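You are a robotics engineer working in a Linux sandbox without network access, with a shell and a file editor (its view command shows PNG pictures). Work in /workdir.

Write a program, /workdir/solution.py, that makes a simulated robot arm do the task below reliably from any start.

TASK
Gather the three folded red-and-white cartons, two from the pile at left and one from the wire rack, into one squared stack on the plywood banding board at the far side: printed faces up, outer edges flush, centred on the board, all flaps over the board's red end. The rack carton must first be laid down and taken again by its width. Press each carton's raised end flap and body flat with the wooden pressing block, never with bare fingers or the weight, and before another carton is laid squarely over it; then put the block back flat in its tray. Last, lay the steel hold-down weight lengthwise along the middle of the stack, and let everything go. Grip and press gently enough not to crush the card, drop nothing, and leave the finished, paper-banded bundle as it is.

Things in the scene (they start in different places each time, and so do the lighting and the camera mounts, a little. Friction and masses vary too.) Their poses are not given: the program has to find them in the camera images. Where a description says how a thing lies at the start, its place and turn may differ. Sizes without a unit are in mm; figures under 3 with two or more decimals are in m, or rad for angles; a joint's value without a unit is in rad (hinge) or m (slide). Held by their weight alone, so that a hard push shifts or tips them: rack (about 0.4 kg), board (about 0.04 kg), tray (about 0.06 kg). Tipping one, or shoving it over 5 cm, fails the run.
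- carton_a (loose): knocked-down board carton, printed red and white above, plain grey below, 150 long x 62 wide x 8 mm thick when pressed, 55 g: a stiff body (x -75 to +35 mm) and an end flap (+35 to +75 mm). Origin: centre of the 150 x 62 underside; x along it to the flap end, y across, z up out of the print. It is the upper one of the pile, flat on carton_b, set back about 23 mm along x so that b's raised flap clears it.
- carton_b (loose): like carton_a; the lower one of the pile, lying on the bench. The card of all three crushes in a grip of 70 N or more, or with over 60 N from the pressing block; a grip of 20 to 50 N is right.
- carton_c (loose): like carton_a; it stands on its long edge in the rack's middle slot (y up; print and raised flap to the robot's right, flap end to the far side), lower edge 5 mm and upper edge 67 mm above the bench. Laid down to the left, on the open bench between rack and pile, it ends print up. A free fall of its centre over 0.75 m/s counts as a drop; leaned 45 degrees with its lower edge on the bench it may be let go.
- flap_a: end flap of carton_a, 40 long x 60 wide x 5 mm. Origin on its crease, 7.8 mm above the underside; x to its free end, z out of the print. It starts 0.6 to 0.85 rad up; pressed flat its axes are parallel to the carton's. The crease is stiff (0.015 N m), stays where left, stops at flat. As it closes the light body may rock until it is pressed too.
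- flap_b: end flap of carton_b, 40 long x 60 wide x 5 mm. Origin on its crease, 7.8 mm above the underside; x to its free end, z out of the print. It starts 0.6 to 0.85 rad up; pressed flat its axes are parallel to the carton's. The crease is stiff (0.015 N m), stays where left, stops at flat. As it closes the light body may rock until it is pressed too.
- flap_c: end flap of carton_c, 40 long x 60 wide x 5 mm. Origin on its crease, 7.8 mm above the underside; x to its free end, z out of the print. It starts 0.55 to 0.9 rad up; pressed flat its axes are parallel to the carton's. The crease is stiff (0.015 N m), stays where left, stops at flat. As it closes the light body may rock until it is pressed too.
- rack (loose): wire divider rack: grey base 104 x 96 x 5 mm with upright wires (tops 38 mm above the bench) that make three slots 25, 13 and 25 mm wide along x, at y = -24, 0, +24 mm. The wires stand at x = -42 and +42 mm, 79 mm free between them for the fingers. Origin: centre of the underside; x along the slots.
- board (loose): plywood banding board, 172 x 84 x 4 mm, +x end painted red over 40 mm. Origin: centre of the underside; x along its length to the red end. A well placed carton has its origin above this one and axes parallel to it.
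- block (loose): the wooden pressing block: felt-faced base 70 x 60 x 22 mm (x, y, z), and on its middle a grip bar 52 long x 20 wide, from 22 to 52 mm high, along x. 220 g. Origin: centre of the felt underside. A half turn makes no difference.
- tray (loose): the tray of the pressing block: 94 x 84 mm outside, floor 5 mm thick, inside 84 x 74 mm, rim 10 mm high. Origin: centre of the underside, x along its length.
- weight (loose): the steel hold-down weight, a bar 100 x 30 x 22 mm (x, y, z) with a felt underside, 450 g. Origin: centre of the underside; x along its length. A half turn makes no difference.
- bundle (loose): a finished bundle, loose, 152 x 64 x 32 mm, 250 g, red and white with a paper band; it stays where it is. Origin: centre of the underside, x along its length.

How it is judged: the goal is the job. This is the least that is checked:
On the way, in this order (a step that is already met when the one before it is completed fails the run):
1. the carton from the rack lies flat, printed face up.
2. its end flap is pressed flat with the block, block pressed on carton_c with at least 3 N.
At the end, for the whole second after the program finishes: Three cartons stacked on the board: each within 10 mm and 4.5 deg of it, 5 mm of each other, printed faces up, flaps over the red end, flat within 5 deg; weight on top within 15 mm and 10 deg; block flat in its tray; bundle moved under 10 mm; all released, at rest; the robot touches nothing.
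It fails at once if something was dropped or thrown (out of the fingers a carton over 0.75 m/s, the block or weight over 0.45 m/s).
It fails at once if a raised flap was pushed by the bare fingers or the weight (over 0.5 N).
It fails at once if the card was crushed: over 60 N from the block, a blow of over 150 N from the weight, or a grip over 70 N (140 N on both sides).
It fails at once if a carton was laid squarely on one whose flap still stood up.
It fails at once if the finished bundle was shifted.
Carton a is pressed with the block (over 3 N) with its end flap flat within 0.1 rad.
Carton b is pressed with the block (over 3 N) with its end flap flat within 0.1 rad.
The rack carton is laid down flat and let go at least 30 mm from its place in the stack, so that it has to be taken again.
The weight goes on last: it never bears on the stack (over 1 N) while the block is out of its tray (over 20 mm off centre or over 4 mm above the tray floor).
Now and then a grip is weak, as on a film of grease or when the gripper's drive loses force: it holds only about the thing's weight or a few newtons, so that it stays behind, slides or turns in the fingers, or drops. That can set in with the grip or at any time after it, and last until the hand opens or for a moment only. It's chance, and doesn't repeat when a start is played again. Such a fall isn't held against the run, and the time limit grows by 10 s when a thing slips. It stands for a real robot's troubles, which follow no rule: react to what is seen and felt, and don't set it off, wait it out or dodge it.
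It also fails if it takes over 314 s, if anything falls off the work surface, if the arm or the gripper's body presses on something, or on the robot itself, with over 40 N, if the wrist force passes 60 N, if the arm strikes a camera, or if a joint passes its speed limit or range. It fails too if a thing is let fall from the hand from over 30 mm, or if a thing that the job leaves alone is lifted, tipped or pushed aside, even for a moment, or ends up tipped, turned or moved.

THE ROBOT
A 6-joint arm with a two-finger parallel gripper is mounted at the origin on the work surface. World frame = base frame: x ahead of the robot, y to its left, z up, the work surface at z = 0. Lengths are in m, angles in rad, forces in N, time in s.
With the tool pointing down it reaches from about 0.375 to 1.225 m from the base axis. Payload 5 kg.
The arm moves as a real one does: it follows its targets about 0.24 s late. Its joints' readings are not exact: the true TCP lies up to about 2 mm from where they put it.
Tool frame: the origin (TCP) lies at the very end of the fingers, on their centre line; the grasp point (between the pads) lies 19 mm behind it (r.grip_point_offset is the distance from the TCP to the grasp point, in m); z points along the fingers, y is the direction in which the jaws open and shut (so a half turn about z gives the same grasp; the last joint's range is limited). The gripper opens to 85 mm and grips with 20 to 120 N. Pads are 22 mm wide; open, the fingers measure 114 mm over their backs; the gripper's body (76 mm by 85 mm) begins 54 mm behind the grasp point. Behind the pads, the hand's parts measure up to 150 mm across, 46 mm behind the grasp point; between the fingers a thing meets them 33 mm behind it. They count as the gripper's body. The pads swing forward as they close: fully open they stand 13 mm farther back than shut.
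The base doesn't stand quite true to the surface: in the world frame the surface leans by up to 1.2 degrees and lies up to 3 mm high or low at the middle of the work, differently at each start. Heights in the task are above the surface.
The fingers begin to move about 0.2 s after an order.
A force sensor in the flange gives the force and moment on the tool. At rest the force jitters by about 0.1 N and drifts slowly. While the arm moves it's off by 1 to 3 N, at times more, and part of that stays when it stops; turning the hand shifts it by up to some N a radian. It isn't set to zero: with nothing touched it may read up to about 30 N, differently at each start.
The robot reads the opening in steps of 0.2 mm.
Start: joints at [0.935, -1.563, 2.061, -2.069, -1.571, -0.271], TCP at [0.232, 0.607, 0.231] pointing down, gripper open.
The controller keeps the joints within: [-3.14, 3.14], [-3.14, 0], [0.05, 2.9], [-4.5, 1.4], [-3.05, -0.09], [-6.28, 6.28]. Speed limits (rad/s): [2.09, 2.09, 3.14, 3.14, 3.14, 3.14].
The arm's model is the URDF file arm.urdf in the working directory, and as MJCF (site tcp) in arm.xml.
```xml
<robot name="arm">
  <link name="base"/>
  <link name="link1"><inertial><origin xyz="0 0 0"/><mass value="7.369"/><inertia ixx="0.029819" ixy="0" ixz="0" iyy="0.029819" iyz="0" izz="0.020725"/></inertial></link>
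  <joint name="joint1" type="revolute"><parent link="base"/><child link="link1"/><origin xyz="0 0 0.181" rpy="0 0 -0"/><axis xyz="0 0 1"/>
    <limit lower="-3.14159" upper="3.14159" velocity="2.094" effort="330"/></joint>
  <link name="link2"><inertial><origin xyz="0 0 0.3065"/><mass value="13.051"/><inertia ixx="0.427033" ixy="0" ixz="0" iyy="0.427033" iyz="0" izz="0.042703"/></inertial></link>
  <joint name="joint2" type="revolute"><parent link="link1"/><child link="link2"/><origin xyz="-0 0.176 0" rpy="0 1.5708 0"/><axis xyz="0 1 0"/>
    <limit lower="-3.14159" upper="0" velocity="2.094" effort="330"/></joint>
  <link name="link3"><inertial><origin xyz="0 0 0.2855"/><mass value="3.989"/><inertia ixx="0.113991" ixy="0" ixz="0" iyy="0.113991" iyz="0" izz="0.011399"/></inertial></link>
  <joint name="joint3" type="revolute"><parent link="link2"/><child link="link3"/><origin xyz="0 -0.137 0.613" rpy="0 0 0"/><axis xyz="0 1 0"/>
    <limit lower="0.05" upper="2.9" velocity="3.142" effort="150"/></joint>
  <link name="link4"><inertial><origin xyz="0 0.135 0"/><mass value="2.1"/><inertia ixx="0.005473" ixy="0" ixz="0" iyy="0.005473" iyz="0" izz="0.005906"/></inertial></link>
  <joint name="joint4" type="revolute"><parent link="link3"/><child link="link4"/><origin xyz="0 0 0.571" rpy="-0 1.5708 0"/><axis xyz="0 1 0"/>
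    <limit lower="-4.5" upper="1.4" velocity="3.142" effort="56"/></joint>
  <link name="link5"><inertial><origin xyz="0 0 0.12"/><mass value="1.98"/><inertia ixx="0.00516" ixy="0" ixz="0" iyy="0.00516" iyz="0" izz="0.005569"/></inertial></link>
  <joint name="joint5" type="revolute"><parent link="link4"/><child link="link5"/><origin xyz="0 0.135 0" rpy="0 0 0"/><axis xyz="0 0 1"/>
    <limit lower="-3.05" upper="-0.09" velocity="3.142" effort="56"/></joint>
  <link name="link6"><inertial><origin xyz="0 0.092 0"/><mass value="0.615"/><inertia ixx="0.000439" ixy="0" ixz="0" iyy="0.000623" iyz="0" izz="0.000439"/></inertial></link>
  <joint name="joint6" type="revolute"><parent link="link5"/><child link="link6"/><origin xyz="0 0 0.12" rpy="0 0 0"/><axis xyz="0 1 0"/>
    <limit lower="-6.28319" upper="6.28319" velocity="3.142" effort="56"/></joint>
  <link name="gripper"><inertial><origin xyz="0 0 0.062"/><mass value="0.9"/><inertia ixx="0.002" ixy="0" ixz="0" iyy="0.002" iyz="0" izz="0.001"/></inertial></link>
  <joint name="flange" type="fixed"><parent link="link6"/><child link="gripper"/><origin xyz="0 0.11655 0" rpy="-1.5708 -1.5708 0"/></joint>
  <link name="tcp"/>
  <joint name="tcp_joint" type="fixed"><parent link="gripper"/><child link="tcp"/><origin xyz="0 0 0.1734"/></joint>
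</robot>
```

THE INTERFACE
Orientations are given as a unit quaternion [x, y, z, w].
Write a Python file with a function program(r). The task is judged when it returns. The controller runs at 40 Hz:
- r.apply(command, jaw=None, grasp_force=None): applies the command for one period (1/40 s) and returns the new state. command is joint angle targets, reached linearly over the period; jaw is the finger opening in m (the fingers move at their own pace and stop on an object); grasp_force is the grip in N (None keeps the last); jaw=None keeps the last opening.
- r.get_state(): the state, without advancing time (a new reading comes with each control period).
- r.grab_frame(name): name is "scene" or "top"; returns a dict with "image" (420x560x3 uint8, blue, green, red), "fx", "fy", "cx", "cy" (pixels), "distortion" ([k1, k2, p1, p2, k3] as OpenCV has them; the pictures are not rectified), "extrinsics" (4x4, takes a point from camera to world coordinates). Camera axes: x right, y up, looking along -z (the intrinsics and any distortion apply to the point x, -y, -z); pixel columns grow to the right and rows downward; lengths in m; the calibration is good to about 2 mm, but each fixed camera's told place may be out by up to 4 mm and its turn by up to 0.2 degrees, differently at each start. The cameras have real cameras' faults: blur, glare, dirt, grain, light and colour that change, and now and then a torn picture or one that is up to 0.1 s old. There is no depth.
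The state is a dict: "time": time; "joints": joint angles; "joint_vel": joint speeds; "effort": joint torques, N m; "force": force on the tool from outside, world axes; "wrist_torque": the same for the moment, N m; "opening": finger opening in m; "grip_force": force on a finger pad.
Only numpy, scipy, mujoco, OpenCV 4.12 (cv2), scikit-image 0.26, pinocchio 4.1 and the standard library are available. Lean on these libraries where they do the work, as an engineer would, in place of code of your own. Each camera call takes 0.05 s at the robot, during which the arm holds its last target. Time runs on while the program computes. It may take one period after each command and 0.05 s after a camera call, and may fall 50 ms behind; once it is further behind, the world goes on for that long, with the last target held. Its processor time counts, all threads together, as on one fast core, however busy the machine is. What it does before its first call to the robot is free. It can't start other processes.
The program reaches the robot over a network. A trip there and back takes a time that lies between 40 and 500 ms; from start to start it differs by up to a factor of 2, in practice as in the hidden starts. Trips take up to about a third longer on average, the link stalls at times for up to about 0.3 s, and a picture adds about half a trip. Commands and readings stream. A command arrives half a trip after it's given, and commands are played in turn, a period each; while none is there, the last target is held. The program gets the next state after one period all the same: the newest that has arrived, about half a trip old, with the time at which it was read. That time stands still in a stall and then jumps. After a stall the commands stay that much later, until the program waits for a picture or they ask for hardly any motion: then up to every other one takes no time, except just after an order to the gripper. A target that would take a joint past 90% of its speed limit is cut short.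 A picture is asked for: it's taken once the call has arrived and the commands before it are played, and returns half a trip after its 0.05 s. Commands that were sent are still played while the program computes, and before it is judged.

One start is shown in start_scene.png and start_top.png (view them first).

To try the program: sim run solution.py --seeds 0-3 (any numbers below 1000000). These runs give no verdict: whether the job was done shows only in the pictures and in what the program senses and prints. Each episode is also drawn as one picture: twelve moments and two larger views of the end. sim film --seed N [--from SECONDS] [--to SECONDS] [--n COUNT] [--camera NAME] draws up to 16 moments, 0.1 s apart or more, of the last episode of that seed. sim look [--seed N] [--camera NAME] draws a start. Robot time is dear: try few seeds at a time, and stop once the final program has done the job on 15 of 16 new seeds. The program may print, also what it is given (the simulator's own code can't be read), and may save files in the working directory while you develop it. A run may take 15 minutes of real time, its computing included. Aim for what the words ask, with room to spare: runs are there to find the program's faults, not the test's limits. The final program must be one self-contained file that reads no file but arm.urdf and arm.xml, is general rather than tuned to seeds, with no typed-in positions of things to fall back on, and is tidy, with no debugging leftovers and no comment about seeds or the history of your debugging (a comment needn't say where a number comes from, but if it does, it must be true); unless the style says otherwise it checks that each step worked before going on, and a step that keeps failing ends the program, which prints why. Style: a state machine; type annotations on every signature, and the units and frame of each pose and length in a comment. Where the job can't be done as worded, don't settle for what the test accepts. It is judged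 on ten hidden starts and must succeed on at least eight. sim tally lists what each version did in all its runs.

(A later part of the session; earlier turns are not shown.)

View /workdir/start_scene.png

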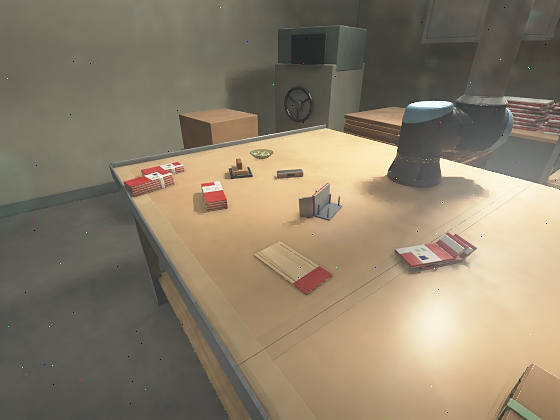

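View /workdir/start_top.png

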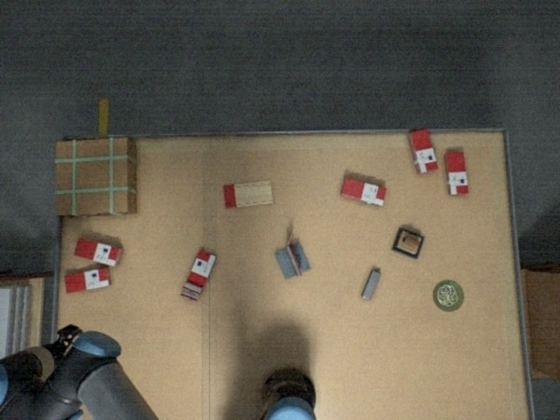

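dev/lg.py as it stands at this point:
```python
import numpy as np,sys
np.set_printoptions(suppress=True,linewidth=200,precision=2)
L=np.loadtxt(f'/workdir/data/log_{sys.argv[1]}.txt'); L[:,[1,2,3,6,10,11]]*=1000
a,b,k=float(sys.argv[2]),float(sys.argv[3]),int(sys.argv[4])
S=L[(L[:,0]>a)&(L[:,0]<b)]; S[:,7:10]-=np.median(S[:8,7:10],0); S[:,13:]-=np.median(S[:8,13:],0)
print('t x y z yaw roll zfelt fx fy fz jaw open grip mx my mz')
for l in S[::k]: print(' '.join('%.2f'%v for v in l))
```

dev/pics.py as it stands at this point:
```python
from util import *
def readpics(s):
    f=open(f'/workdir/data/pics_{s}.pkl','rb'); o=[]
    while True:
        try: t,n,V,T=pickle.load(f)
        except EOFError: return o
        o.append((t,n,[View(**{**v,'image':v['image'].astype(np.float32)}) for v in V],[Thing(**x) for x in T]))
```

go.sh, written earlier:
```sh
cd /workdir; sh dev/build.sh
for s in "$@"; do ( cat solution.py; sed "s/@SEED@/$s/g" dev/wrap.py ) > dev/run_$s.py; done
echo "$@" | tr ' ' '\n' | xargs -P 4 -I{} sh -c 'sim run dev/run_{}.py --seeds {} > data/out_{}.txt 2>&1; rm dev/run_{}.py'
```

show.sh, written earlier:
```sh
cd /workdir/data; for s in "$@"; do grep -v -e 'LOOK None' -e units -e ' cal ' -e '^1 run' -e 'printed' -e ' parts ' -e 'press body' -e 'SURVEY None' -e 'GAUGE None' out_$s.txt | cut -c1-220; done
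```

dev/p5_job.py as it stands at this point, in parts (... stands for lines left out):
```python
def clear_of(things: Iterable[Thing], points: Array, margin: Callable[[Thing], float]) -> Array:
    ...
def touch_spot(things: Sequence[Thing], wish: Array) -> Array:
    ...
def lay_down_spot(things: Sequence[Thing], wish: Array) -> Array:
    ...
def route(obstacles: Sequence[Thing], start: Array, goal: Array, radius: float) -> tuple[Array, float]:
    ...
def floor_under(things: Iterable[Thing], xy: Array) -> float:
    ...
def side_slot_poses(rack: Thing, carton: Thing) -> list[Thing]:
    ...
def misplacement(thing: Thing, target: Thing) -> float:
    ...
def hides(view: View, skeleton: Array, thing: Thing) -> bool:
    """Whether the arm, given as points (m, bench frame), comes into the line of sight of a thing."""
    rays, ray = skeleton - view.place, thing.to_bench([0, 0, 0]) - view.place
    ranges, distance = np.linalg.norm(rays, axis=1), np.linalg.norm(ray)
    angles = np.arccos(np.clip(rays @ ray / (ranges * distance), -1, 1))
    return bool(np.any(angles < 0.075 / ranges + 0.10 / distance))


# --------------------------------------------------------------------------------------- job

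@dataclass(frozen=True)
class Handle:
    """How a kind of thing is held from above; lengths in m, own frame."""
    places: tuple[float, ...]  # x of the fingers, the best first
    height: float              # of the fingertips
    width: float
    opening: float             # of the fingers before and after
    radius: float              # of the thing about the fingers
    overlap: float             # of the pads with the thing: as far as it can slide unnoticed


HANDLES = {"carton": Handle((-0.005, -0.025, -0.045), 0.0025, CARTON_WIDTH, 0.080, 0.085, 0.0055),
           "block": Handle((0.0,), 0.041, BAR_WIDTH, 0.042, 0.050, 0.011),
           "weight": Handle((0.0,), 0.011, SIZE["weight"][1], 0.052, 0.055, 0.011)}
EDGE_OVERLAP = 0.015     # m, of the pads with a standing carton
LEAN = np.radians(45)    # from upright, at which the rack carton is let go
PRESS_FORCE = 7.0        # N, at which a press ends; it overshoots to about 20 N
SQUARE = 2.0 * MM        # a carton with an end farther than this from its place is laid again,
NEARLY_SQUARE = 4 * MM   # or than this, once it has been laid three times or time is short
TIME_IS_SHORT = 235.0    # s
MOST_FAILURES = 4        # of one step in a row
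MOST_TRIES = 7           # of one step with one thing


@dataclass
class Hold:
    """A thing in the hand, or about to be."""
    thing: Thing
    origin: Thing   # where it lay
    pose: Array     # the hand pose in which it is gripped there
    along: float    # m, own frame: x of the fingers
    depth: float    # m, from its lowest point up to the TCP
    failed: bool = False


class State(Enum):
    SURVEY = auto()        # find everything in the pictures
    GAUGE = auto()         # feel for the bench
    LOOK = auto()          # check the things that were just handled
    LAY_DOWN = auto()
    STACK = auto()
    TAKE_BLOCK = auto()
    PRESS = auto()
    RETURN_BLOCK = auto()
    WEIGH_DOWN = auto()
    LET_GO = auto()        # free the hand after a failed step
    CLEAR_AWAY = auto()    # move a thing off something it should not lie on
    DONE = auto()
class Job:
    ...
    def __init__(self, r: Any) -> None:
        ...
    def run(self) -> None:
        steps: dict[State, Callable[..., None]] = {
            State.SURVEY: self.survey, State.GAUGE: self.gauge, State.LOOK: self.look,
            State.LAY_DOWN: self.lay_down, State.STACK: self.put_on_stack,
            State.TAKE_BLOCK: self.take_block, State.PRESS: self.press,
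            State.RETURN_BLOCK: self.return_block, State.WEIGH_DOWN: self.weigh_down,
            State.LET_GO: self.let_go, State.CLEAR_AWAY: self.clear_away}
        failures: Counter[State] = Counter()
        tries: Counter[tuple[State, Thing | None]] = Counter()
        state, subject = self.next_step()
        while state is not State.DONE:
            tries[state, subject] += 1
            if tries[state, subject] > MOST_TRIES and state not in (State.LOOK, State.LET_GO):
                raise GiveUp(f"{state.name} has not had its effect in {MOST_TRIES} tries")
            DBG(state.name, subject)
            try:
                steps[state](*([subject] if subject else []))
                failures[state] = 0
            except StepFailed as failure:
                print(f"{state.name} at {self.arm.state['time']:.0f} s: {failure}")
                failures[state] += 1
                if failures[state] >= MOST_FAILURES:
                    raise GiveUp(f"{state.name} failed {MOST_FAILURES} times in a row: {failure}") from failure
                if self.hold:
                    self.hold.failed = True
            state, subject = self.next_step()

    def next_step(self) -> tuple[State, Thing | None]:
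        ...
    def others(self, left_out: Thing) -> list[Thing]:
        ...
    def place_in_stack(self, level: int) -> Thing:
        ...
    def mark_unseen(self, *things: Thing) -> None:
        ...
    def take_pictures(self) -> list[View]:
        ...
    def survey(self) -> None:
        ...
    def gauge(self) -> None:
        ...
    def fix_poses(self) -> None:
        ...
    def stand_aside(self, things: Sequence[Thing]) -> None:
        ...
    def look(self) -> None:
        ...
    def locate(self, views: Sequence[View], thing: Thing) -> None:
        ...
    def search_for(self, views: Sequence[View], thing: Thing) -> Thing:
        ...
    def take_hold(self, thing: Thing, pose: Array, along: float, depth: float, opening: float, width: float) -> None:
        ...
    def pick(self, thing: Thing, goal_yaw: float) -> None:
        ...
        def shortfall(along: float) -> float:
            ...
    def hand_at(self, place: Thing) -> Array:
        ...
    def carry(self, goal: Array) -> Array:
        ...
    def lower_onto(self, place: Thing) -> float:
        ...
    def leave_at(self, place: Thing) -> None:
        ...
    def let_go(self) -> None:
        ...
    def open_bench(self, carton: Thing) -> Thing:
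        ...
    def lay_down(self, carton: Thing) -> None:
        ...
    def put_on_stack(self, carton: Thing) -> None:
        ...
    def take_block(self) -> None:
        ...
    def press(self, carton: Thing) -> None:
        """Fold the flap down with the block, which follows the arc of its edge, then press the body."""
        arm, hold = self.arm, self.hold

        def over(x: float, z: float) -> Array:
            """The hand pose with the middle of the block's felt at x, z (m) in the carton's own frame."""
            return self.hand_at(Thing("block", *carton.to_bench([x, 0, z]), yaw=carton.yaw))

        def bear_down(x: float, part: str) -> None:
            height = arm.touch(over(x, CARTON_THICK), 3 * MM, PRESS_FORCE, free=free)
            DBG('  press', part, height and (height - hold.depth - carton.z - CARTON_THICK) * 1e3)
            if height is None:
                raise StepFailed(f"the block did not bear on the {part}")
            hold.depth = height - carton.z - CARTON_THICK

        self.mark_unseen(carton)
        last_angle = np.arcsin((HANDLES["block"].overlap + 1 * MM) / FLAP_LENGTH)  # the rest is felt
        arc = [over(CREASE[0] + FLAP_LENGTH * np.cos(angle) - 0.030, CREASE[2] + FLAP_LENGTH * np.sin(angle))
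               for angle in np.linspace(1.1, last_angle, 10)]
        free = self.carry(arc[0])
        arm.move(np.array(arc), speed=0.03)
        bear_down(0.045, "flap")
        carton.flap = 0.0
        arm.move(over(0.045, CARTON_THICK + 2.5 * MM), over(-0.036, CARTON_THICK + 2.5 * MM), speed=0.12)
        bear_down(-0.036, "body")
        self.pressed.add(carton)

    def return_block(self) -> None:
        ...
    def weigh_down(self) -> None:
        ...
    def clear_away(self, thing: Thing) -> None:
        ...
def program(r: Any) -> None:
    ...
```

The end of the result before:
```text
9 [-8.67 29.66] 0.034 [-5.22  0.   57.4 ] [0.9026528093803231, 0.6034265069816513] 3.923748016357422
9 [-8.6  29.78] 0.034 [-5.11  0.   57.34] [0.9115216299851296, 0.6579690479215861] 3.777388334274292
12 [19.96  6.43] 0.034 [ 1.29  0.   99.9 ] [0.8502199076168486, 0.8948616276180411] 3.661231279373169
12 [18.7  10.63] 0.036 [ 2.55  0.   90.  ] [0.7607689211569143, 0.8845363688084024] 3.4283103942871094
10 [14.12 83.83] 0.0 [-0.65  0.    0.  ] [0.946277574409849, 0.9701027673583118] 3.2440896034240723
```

```bash
cd /workdir/dev; sed -i 's/CARTON_THICK + 2.5 \* MM/CARTON_THICK + 3.5 * MM/g' p5_job.py
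cat > inj_9.txt <<'E'
S=='LAY_DOWN' and d>0.012
S=='WEIGH_DOWN' and near(J.board)<0.02
E
cat > inj_11.txt <<'E'
S=='PRESS' and near(J.lower)<0.04 and p[2]<0.082
S=='STACK' and k is J.lower and near(J.board)<0.008 and p[2]<0.03
E
cat > inj_13.txt <<'E'
S=='LAY_DOWN' and d>0.022
S=='RETURN_BLOCK' and d>.1 or S=='RETURN_BLOCK' and near(J.tray)<0.05
S=='WEIGH_DOWN' and near(J.board)<0.07
E
cat > inj_14.txt <<'E'
S=='LAY_DOWN' and p[5]<-.7 and p[2]<0.07
S=='STACK' and k is J.upper and near(J.board)<0.06
S=='PRESS' and near(J.upper)<0.1
E
sh go.sh 9 11 13 14; sh show.sh 9 11 13 14 | grep -v rival
```

```text
seed 9: ran (257.77 s, 6.97 s of it while the program computed)
  peaks (forces smoothed over 0.04 s; joint_speed as a share of its limit): {'wrist_N': 28.41, 'joint_speed': 0.73}
    14.6 touch [455. 315.] 9.03 -2.06
    21.8 touch [760.  85.] 6.88 -0.30
    30.3 touch [ 410. -260.] 8.14 4.15
    31.5 LAY_DOWN carton(570.2 -28.3 36.0 y-6.4 p0.0 r90.0 f0.73)
    37.4 INJECT S=='LAY_DOWN' and d>0.012
    LAY_DOWN at 38 s: the thing slipped out of the fingers
    38.2 LET_GO None
    40.7   located carton(557.8 6.5 34.0 y-3.2 p0.0 r59.5 f0.73) [0.93, 0.59]
    40.7 LAY_DOWN carton(557.8 6.5 34.0 y-3.2 p0.0 r59.5 f0.73)
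    60.8   lean 2.13
    65.6   located carton(470.7 196.9 0.0 y-1.3 p0.0 r0.0 f0.60) [0.97, 0.97]
    65.6 STACK carton(423.6 425.7 8.0 y-189.1 p0.0 r0.0 f0.88)
    80.1   set down 0.22
    82.9   located carton(400.7 432.9 0.0 y-189.9 p0.0 r0.0 f0.60) [0.91, 0.97]
    82.9   located carton(685.2 69.2 4.0 y106.6 p0.0 r0.0 f0.90) [0.97, 0.98]
    82.9 miss [ 3.92 -3.2 ] -0.11 shift [-2.57 -2.38  0.  ]
    82.9 TAKE_BLOCK None
    88.8 PRESS carton(470.7 196.9 0.0 y-1.3 p0.0 r0.0 f0.60)
    PRESS at 90 s: the grip went weak
    89.6 LET_GO None
    LET_GO at 90 s: the thing slipped out of the fingers
    89.7 LET_GO None
    92.4   located block(493.4 -470.1 5.0 y89.9 p0.0 r0.0 f0.00) [0.81, 0.82]
    92.4   located carton(470.7 196.9 0.0 y-1.3 p0.0 r0.0 f0.60) [0.97, 0.97]
    92.4 TAKE_BLOCK None
    98.4 PRESS carton(470.7 196.9 0.0 y-1.3 p0.0 r0.0 f0.60)
    112.2   press flap -0.53
    116.6 PRESS carton(400.7 432.9 0.0 y-189.9 p0.0 r0.0 f0.60)
    127.2   press flap 0.26
    131.0 PRESS carton(685.2 69.2 4.0 y106.6 p0.0 r0.0 f0.90)
    142.2   press flap -0.25
    145.8 RETURN_BLOCK None
    155.8   set down 0.48
    158.4   located block(493.4 -470.4 5.0 y89.9 p0.0 r0.0 f0.00) [0.81, 0.82]
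    158.4   located carton(471.1 197.1 0.0 y-1.1 p0.0 r0.0 f0.00) [0.97, 0.98]
    158.4   located carton(401.3 433.5 0.0 y-190.2 p0.0 r0.0 f0.00) [0.87, 0.96]
    158.4   located carton(686.0 68.7 4.0 y106.9 p0.0 r0.0 f0.00) [0.96, 0.98]
    158.4 STACK carton(686.0 68.7 4.0 y106.9 p0.0 r0.0 f0.00)
    STACK at 166 s: the grip went weak
    165.6 LET_GO None
    LET_GO at 166 s: the thing slipped out of the fingers
    166.1 LET_GO None
    169.7   located carton(686.4 68.9 4.0 y106.4 p0.0 r0.0 f0.00) [0.96, 0.98]
    169.7 STACK carton(686.4 68.9 4.0 y106.4 p0.0 r0.0 f0.00)
    181.8   set down 0.39
    184.6   located carton(683.4 64.5 4.0 y106.8 p0.0 r0.0 f0.00) [0.97, 0.98]
    184.6 miss [ 0.01 -0.1 ] 0.07 shift [-2.64 -2.34  0.  ]
    184.6 STACK carton(401.3 433.5 0.0 y-190.2 p0.0 r0.0 f0.00)
    200.2   set down 0.17
    203.0   located carton(683.4 64.7 12.0 y106.7 p0.0 r0.0 f0.00) [0.97, 0.98]
    203.0 miss [ 0.19 -0.03] -0.12 shift [-2.63 -2.49  0.  ]
    203.0 STACK carton(471.1 197.1 0.0 y-1.1 p0.0 r0.0 f0.00)
    217.2   set down 0.49
    220.0   located carton(683.5 64.1 20.0 y106.5 p0.0 r0.0 f0.00) [0.97, 0.98]
    220.0 miss [-0.43  0.04] -0.30 shift [-2.74 -2.27  0.  ]
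    220.0 WEIGH_DOWN None
    231.5 INJECT S=='WEIGH_DOWN' and near(J.board)<0.02
    WEIGH_DOWN at 233 s: the thing slipped out of the fingers
    232.5 LET_GO None
    236.0   located weight(701.7 68.9 26.7 y-72.6 p0.4 r-2.4 f0.00) [0.96, 0.87]
    236.0   located carton(683.8 65.8 20.0 y107.2 p0.0 r0.0 f0.00) [0.97, 0.96]
    236.0 WEIGH_DOWN None
    251.4   set down -0.63
    254.2   located weight(684.4 65.1 28.0 y107.1 p0.0 r0.0 f0.00) [0.93, 0.82]
    254.2   located carton(683.6 65.6 20.0 y106.8 p0.0 r0.0 f0.00) [0.96, 0.95]
    Done: the cartons are pressed, stacked and weighed down.
seed 9 drawn, picture: /workdir/pics/film_72_9.png
seed 11: stopped at 159.13 s: the force at the wrist passed 60 N (159.13 s, 5.77 s of it while the program computed)
  peaks (forces smoothed over 0.04 s; joint_speed as a share of its limit): {'wrist_N': 60.68, 'joint_speed': 0.78}
    18.8 touch [510. 140.] 8.64 -2.39
    25.7 touch [745. -70.] 5.96 1.39
    43.8 touch [ 295. -295.] 11.03 2.09
    45.0 LAY_DOWN carton(531.4 -38.9 36.0 y-37.5 p0.0 r90.0 f0.73)
    LAY_DOWN at 50 s: the grip went weak
    50.0 LET_GO None
    54.7   located carton(535.2 -34.1 36.0 y-37.8 p0.0 r90.0 f0.73) [0.74, 0.85]
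    54.7 LAY_DOWN carton(535.2 -34.1 36.0 y-37.8 p0.0 r90.0 f0.73)
    73.9   lean -0.40
    79.0   located carton(576.8 124.2 0.0 y-1.3 p0.0 r0.0 f0.60) [0.95, 0.91]
    79.0 STACK carton(435.6 216.3 8.0 y60.1 p0.0 r0.0 f0.63)
    97.4   set down 0.31
    100.3   located carton(446.6 236.1 0.0 y60.4 p0.0 r0.0 f0.80) [0.93, 0.93]
    100.3   located carton(666.3 -69.1 4.0 y89.2 p0.0 r0.0 f0.60) [0.96, 0.97]
    100.3 miss [0.88 0.88] -0.16 shift [ 0.96 -0.56  0.  ]
    100.3 TAKE_BLOCK None
    106.8 PRESS carton(576.8 124.2 0.0 y-1.3 p0.0 r0.0 f0.60)
    PRESS at 107 s: the grip went weak
    107.2 LET_GO None
    LET_GO at 108 s: the thing slipped out of the fingers
    107.8 LET_GO None
    111.0   located block(402.5 -189.2 1.0 y107.3 p-3.8 r-22.2 f0.00) [0.66, 0.85]
    111.0   located carton(576.9 124.0 0.0 y-1.6 p0.0 r0.0 f0.60) [0.95, 0.92]
    111.0 TAKE_BLOCK None
seed 11 drawn, picture: /workdir/pics/film_69_11.png
seed 13: stopped at 142.72 s: the force at the wrist passed 60 N (142.72 s, 4.88 s of it while the program computed)
  peaks (forces smoothed over 0.04 s; joint_speed as a share of its limit): {'wrist_N': 60.09, 'joint_speed': 0.74}
    16.9 touch [480. 105.] 8.78 0.42
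    25.3 touch [775.  50.] 6.86 -1.85
    39.2 touch [ 315. -275.] 7.16 0.79
    40.4 LAY_DOWN carton(453.0 -74.4 36.0 y-10.0 p0.0 r90.0 f0.73)
    46.4 INJECT S=='LAY_DOWN' and d>0.022
    LAY_DOWN at 47 s: the thing slipped out of the fingers
    47.3 LET_GO None
    50.5   located carton(450.4 -67.7 36.0 y-11.1 p0.0 r90.0 f0.73) [0.8, 0.83]
    50.5 LAY_DOWN carton(450.4 -67.7 36.0 y-11.1 p0.0 r90.0 f0.73)
    67.3   lean 3.61
    72.3   located carton(646.8 217.9 0.0 y-1.7 p0.0 r0.0 f0.80) [0.95, 0.98]
    72.3 STACK carton(490.8 253.8 8.0 y93.1 p0.0 r0.0 f0.66)
    86.7   set down 0.12
    89.5   located carton(488.1 276.5 0.0 y93.0 p0.0 r0.0 f0.60) [0.94, 0.98]
    89.5   located carton(694.5 35.0 4.0 y91.3 p0.0 r0.0 f0.70) [0.96, 0.98]
    89.5 miss [-0.71 -0.81] -0.29 shift [-0.73 -0.02  0.  ]
    89.5 TAKE_BLOCK None
    95.8 PRESS carton(646.8 217.9 0.0 y-1.7 p0.0 r0.0 f0.80)
    107.2   press flap 0.17
    111.1 PRESS carton(488.1 276.5 0.0 y93.0 p0.0 r0.0 f0.60)
    122.2   press flap 0.04
    126.7 PRESS carton(694.5 35.0 4.0 y91.3 p0.0 r0.0 f0.70)
    137.0   press flap -0.23
    140.9 RETURN_BLOCK None
    140.9 INJECT S=='RETURN_BLOCK' and d>.1 or S=='RETURN_BLOCK' and near(J.tray)<0.05
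    RETURN_BLOCK at 141 s: the grip went weak
    141.5 LET_GO None
seed 13 drawn, picture: /workdir/pics/film_71_13.png
seed 14: ran (175.09 s, 8.54 s of it while the program computed)
  peaks (forces smoothed over 0.04 s; joint_speed as a share of its limit): {'wrist_N': 29.68, 'joint_speed': 0.7}
    13.5 touch [530. 200.] 8.80 -0.62
    19.6 touch [740.  45.] 6.41 1.94
    30.6 touch [ 385. -165.] 6.93 1.78
    31.8 LAY_DOWN carton(499.4 -15.8 36.0 y4.8 p0.0 r90.0 f0.73)
    39.0 INJECT S=='LAY_DOWN' and p[5]<-.7 and p[2]<0.07
    40.1   lean 12.04
    45.0   located carton(429.4 170.1 0.0 y-1.8 p0.0 r0.0 f0.80) [0.97, 0.96]
    45.0 STACK carton(545.3 349.4 8.0 y89.1 p0.0 r0.0 f0.62)
    54.3 INJECT S=='STACK' and k is J.upper and near(J.board)<0.06
    STACK at 55 s: the thing slipped out of the fingers
    55.2 LET_GO None
    58.5   located carton(545.6 374.1 0.0 y90.3 p0.0 r0.0 f0.80) [0.96, 0.96]
    58.5   located carton(724.0 45.4 2.5 y83.2 p1.1 r5.1 f0.60) [0.96, 0.97]
    58.5 STACK carton(724.0 45.4 2.5 y83.2 p1.1 r5.1 f0.60)
    72.9   set down 1.09
    75.7   located carton(545.6 374.1 0.0 y90.3 p0.0 r0.0 f0.80) [0.96, 0.97]
    75.7   located carton(666.1 42.2 4.0 y87.7 p0.0 r0.0 f0.60) [0.96, 0.97]
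    75.7 miss [ 0.14 -0.61] -0.20 shift [-0.55  0.01  0.  ]
    75.7 TAKE_BLOCK None
    81.1 PRESS carton(429.4 170.1 0.0 y-1.8 p0.0 r0.0 f0.80)
    100.3   press flap -0.27
    105.3 PRESS carton(545.6 374.1 0.0 y90.3 p0.0 r0.0 f0.80)
    114.9   press flap 0.19
    118.7 PRESS carton(666.1 42.2 4.0 y87.7 p0.0 r0.0 f0.60)
    121.8 INJECT S=='PRESS' and near(J.upper)<0.1
    PRESS at 123 s: the thing slipped out of the fingers
    122.8 LET_GO None
    125.7   located block(735.5 81.4 -0.3 y81.5 p9.7 r-25.3 f0.00) [0.7, 0.58]
    125.7   located carton(429.8 170.3 0.0 y-1.7 p0.0 r0.0 f0.00) [0.97, 0.97]
    125.7   located carton(546.0 374.5 0.0 y89.9 p0.0 r0.0 f0.00) [0.96, 0.98]
    125.7   located carton(666.0 42.2 4.0 y87.8 p0.0 r0.0 f0.60) [0.95, 0.97]
    125.7 TAKE_BLOCK None
    TAKE_BLOCK at 135 s: no firm grip: 11 N at 16 mm
    135.3 LET_GO None
    138.9   located block(735.3 81.4 -0.3 y79.9 p9.7 r-25.3 f0.00) [0.72, 0.56]
    138.9 TAKE_BLOCK None
    TAKE_BLOCK at 148 s: no firm grip: 11 N at 16 mm
    148.1 LET_GO None
    151.8   located block(734.9 81.0 -0.3 y80.4 p9.7 r-25.3 f0.00) [0.75, 0.57]
    151.8 TAKE_BLOCK None
    TAKE_BLOCK at 161 s: no firm grip: 11 N at 16 mm
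    160.7 LET_GO None
    164.4   located block(734.8 80.9 -0.3 y81.0 p9.7 r-25.3 f0.00) [0.77, 0.59]
    164.4 TAKE_BLOCK None
    TAKE_BLOCK at 174 s: no firm grip: 11 N at 16 mm
    Stopped: TAKE_BLOCK failed 4 times in a row: no firm grip: 11 N at 16 mm
seed 14 drawn, picture: /workdir/pics/film_70_14.png
```

```bash
cd /workdir/dev; python lg.py 11 113 160 50 | cut -d' ' -f1-13; python lg.py 11 158 160 4| cut -d' ' -f1-13; python lg.py 14 130 135.5 12| cut -d' ' -f1-13; grep -A14 '^    107.8 LET' ../data/out_11.txt;  grep -A14 '^    122.8 LET' ../data/out_14.txt; python - <<'E'
from pics import *
P=[p for p in readpics(11) if p[3][0].kind=='block']+[p for p in readpics(14) if p[3][0].kind=='block'][:3]
cv2.imwrite('../pics/t.png',np.hstack([np.vstack([crop(p[2][0],p[3][:1],32,6,False),crop(p[2][0],p[3][:1],32,6),crop(p[2][1],p[3][:1],48,4,False)[:,np.r_[:388,0,0]],crop(p[2][1],p[3][:1],48,4)[:,np.r_[:388,0,0]]]) for p in P]))
E
```

View /workdir/pics/t.png

```text
t x y z yaw roll zfelt fx fy fz jaw open grip
114.62 292.62 -301.29 140.00 1.83 0.00 140.00 -0.44 -0.25 0.10 42.00 37.91 0.00
115.88 368.72 -205.92 97.81 1.87 -0.39 116.35 -0.47 -1.82 0.78 42.00 41.99 0.00
117.12 388.37 -196.18 44.96 1.87 -0.39 48.43 -0.61 -0.34 0.71 42.00 41.99 0.00
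118.38 388.37 -196.18 44.96 1.87 -0.39 45.84 -6.65 2.66 25.14 42.00 41.99 12.17
119.60 388.37 -196.18 44.96 1.87 -0.39 45.84 -6.73 2.41 25.07 42.00 41.99 12.17
120.87 388.37 -196.18 44.96 1.87 -0.39 45.84 -6.45 2.40 24.88 42.00 41.99 12.17
122.13 388.37 -196.18 44.96 1.87 -0.39 45.84 -6.72 2.21 25.25 42.00 41.99 12.17
123.38 388.37 -196.18 44.96 1.87 -0.39 45.84 -6.95 2.54 25.11 42.00 41.99 12.17
124.61 388.37 -196.18 44.96 1.87 -0.39 45.84 -6.82 2.51 25.11 42.00 41.99 12.17
125.88 388.37 -196.18 44.96 1.87 -0.39 45.84 -6.33 2.93 24.79 42.00 41.99 12.17
127.12 388.37 -196.18 44.96 1.87 -0.39 45.84 -6.45 2.54 25.29 42.00 41.99 12.17
128.35 388.37 -196.18 44.96 1.87 -0.39 45.84 -6.59 2.89 25.12 42.00 41.99 12.17
129.62 388.37 -196.18 44.96 1.87 -0.39 45.84 -6.62 2.25 24.96 42.00 41.99 12.17
130.85 388.37 -196.18 44.96 1.87 -0.39 45.84 -6.71 2.71 25.02 42.00 41.99 12.17
132.13 388.37 -196.18 44.96 1.87 -0.39 45.84 -6.62 2.37 25.20 42.00 41.99 12.17
133.38 388.37 -196.18 44.96 1.87 -0.39 45.84 -6.62 2.27 25.02 42.00 41.99 12.17
134.62 388.37 -196.18 44.96 1.87 -0.39 45.84 -6.62 2.58 25.41 42.00 41.99 12.17
135.88 388.37 -196.18 44.96 1.87 -0.39 45.84 -6.62 2.37 25.05 42.00 41.99 12.17
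137.07 388.37 -196.18 44.96 1.87 -0.39 45.84 -6.67 2.65 25.02 42.00 41.99 12.17
138.37 388.37 -196.18 44.96 1.87 -0.39 45.84 -6.58 2.39 25.09 42.00 41.99 12.17
139.61 388.37 -196.18 44.96 1.87 -0.39 45.84 -6.73 2.18 24.82 42.00 41.99 12.17
140.85 388.37 -196.18 44.96 1.87 -0.39 45.84 -6.86 2.50 25.16 42.00 41.99 12.17
142.13 388.37 -196.18 44.96 1.87 -0.39 45.84 -6.47 2.51 24.93 42.00 41.99 12.17
143.35 388.37 -196.18 44.96 1.87 -0.39 45.84 -6.28 2.59 24.98 42.00 41.99 12.17
144.61 388.37 -196.18 44.96 1.87 -0.39 45.84 -6.42 2.43 24.96 42.00 41.99 12.17
145.88 388.37 -196.18 44.96 1.87 -0.39 45.84 -6.21 2.30 25.36 42.00 41.99 12.17
147.12 388.37 -196.18 44.96 1.87 -0.39 45.84 -6.59 2.31 25.16 42.00 41.99 12.17
148.37 388.37 -196.18 44.96 1.87 -0.39 45.84 -5.96 2.31 25.09 42.00 41.99 12.17
149.62 388.37 -196.18 44.96 1.87 -0.39 45.84 -6.53 2.42 24.75 42.00 41.99 12.17
150.85 388.37 -196.18 44.96 1.87 -0.39 45.84 -6.57 2.41 24.84 42.00 41.99 12.17
152.12 388.37 -196.18 44.96 1.87 -0.39 45.84 -6.80 2.47 24.68 42.00 41.99 12.17
153.35 388.37 -196.18 44.96 1.87 -0.39 45.84 -6.56 2.53 24.75 42.00 41.99 12.17
154.63 388.37 -196.18 44.96 1.87 -0.39 45.84 -6.55 1.98 24.93 42.00 41.99 12.17
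155.87 388.37 -196.18 44.96 1.87 -0.39 45.84 -6.55 2.08 25.00 42.00 41.99 12.17
157.13 388.37 -196.18 44.96 1.87 -0.39 45.84 -6.55 2.40 24.93 42.00 41.99 12.17
158.38 388.37 -196.18 44.96 1.87 -0.39 45.84 -6.52 2.16 24.84 42.00 41.99 12.17
t x y z yaw roll zfelt fx fy fz jaw open grip
158.19 388.37 -196.18 44.96 1.87 -0.39 45.84 -0.10 0.06 -0.04 42.00 41.99 12.17
158.28 388.37 -196.18 44.96 1.87 -0.39 45.84 0.03 0.11 0.18 42.00 41.99 12.17
158.41 388.37 -196.18 44.96 1.87 -0.39 45.84 0.10 0.01 -0.07 42.00 41.99 12.17
158.47 388.37 -196.18 44.96 1.87 -0.39 45.84 -0.02 -0.17 0.20 35.00 41.99 12.17
158.60 388.37 -196.18 44.96 1.87 -0.39 45.84 -0.12 -0.15 -0.34 28.00 41.99 12.17
158.68 388.37 -196.18 44.96 1.87 -0.39 45.84 0.00 -0.19 -0.27 21.00 41.99 12.17
158.80 388.37 -196.18 44.96 1.87 -0.39 45.84 -0.13 0.09 0.34 16.00 41.99 12.17
158.91 388.37 -196.18 44.96 1.87 -0.39 45.84 0.22 -0.10 -0.03 16.00 41.99 12.17
t x y z yaw roll zfelt fx fy fz jaw open grip
130.03 645.19 2.07 118.28 1.47 -0.24 137.85 0.42 0.42 0.16 42.00 41.99 0.00
130.32 680.14 76.23 104.99 1.44 -0.39 127.77 -0.88 -0.54 -0.64 42.00 41.99 0.00
130.62 693.04 103.62 100.08 1.42 -0.44 113.70 1.83 0.55 -0.86 42.00 41.99 0.00
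130.93 695.24 103.03 95.58 1.42 -0.44 103.06 1.03 2.04 -0.92 42.00 41.99 0.00
131.22 708.87 95.73 65.16 1.42 -0.44 100.00 0.03 1.59 -0.52 42.00 41.99 0.00
131.52 718.80 90.41 43.01 1.42 -0.44 87.25 0.13 0.97 0.03 42.00 41.99 0.00
131.82 719.09 90.25 42.36 1.42 -0.44 57.73 1.10 1.38 -0.78 42.00 41.99 0.00
132.11 719.09 90.25 42.36 1.42 -0.44 44.05 0.52 1.75 0.12 42.00 41.99 0.00
132.38 719.09 90.25 41.04 1.42 -0.44 42.53 -0.10 1.15 0.51 42.00 41.99 0.10
132.68 719.09 90.25 40.55 1.42 -0.44 42.13 -0.60 1.51 2.22 42.00 41.99 0.95
133.02 719.09 90.25 45.08 1.42 -0.44 41.55 -1.79 2.09 7.97 42.00 41.99 4.03
133.33 719.09 90.25 45.08 1.42 -0.44 42.94 0.80 1.25 -0.88 40.25 41.99 0.00
133.62 719.09 90.25 45.08 1.42 -0.44 44.87 0.73 0.94 -0.79 19.25 41.99 0.00
133.92 719.09 90.25 45.08 1.42 -0.44 45.13 1.61 0.86 2.31 16.00 32.01 1.44
134.22 719.09 90.25 45.08 1.42 -0.44 47.88 6.06 0.56 22.48 16.00 16.12 11.34
134.52 719.09 90.25 45.08 1.42 -0.44 47.88 6.25 0.87 22.14 16.00 16.12 11.29
134.81 719.09 90.25 45.08 1.42 -0.44 47.88 6.29 0.69 22.17 16.00 16.12 11.29
135.08 719.09 90.25 45.08 1.42 -0.44 47.88 6.19 0.74 22.13 16.00 16.12 11.29
135.42 719.09 90.25 45.08 1.42 -0.44 47.88 6.20 0.49 22.20 26.62 16.12 11.29
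    107.8 LET_GO None
    109.5 LOOK None
    111.0   rival block(398.9 -189.5 5.0 y104.7 p0.0 r0.0 f0.00) 0.71
    111.0   rival block(399.7 -188.6 10.0 y104.3 p0.0 r0.0 f0.00) 0.69
    111.0   rival block(402.5 -189.2 1.0 y107.3 p-3.8 r-22.2 f0.00) 0.75
    111.0   rival block(303.7 -339.9 0.0 y184.8 p0.0 r0.0 f0.00) 0.27
    111.0   rival block(495.9 -239.0 0.0 y55.3 p0.0 r0.0 f0.00) 0.45
    111.0   rival block(537.1 -227.0 10.4 y70.3 p-36.6 r-40.4 f0.00) 0.17
    111.0   rival block(415.1 -168.3 10.0 y107.0 p0.0 r0.0 f0.00) 0.51
    111.0   rival block(428.2 -166.4 14.1 y104.5 p-2.8 r-28.5 f0.00) 0.64
    111.0   rival block(553.1 -211.4 0.0 y74.7 p0.0 r0.0 f0.00) 0.32
    111.0   rival block(523.5 -226.6 -14.8 y73.0 p-45.2 r21.0 f0.00) 0.81
    111.0   located block(402.5 -189.2 1.0 y107.3 p-3.8 r-22.2 f0.00) [0.66, 0.85]
    111.0   located carton(576.9 124.0 0.0 y-1.6 p0.0 r0.0 f0.60) [0.95, 0.92]
    111.0 TAKE_BLOCK None
    122.8 LET_GO None
    124.1 LOOK None
    125.7   rival block(450.2 -288.9 5.0 y139.7 p0.0 r0.0 f0.00) 0.11
    125.7   rival block(723.6 86.8 4.0 y86.0 p0.0 r0.0 f0.00) 0.45
    125.7   rival block(735.5 81.4 -0.3 y81.5 p9.7 r-25.3 f0.00) 0.66
    125.7   rival block(676.6 -29.6 12.0 y-7.3 p0.0 r0.0 f0.00) 0.34
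    125.7   rival block(685.2 -43.6 38.7 y12.9 p-12.5 r-33.4 f0.00) 0.47
    125.7   rival block(656.3 63.0 12.0 y3.8 p0.0 r0.0 f0.00) 0.38
    125.7   rival block(639.9 95.5 25.1 y-0.6 p2.2 r40.8 f0.00) 0.43
    125.7   rival block(354.8 -303.7 0.0 y49.7 p0.0 r0.0 f0.00) 0.23
    125.7   rival block(632.7 103.1 4.0 y30.3 p0.0 r0.0 f0.00) 0.54
    125.7   rival block(642.7 148.8 31.4 y-2.8 p0.3 r42.2 f0.00) 0.56
    125.7   located block(735.5 81.4 -0.3 y81.5 p9.7 r-25.3 f0.00) [0.7, 0.58]
    125.7   located carton(429.8 170.3 0.0 y-1.7 p0.0 r0.0 f0.00) [0.97, 0.97]
    125.7   located carton(546.0 374.5 0.0 y89.9 p0.0 r0.0 f0.00) [0.96, 0.98]
```

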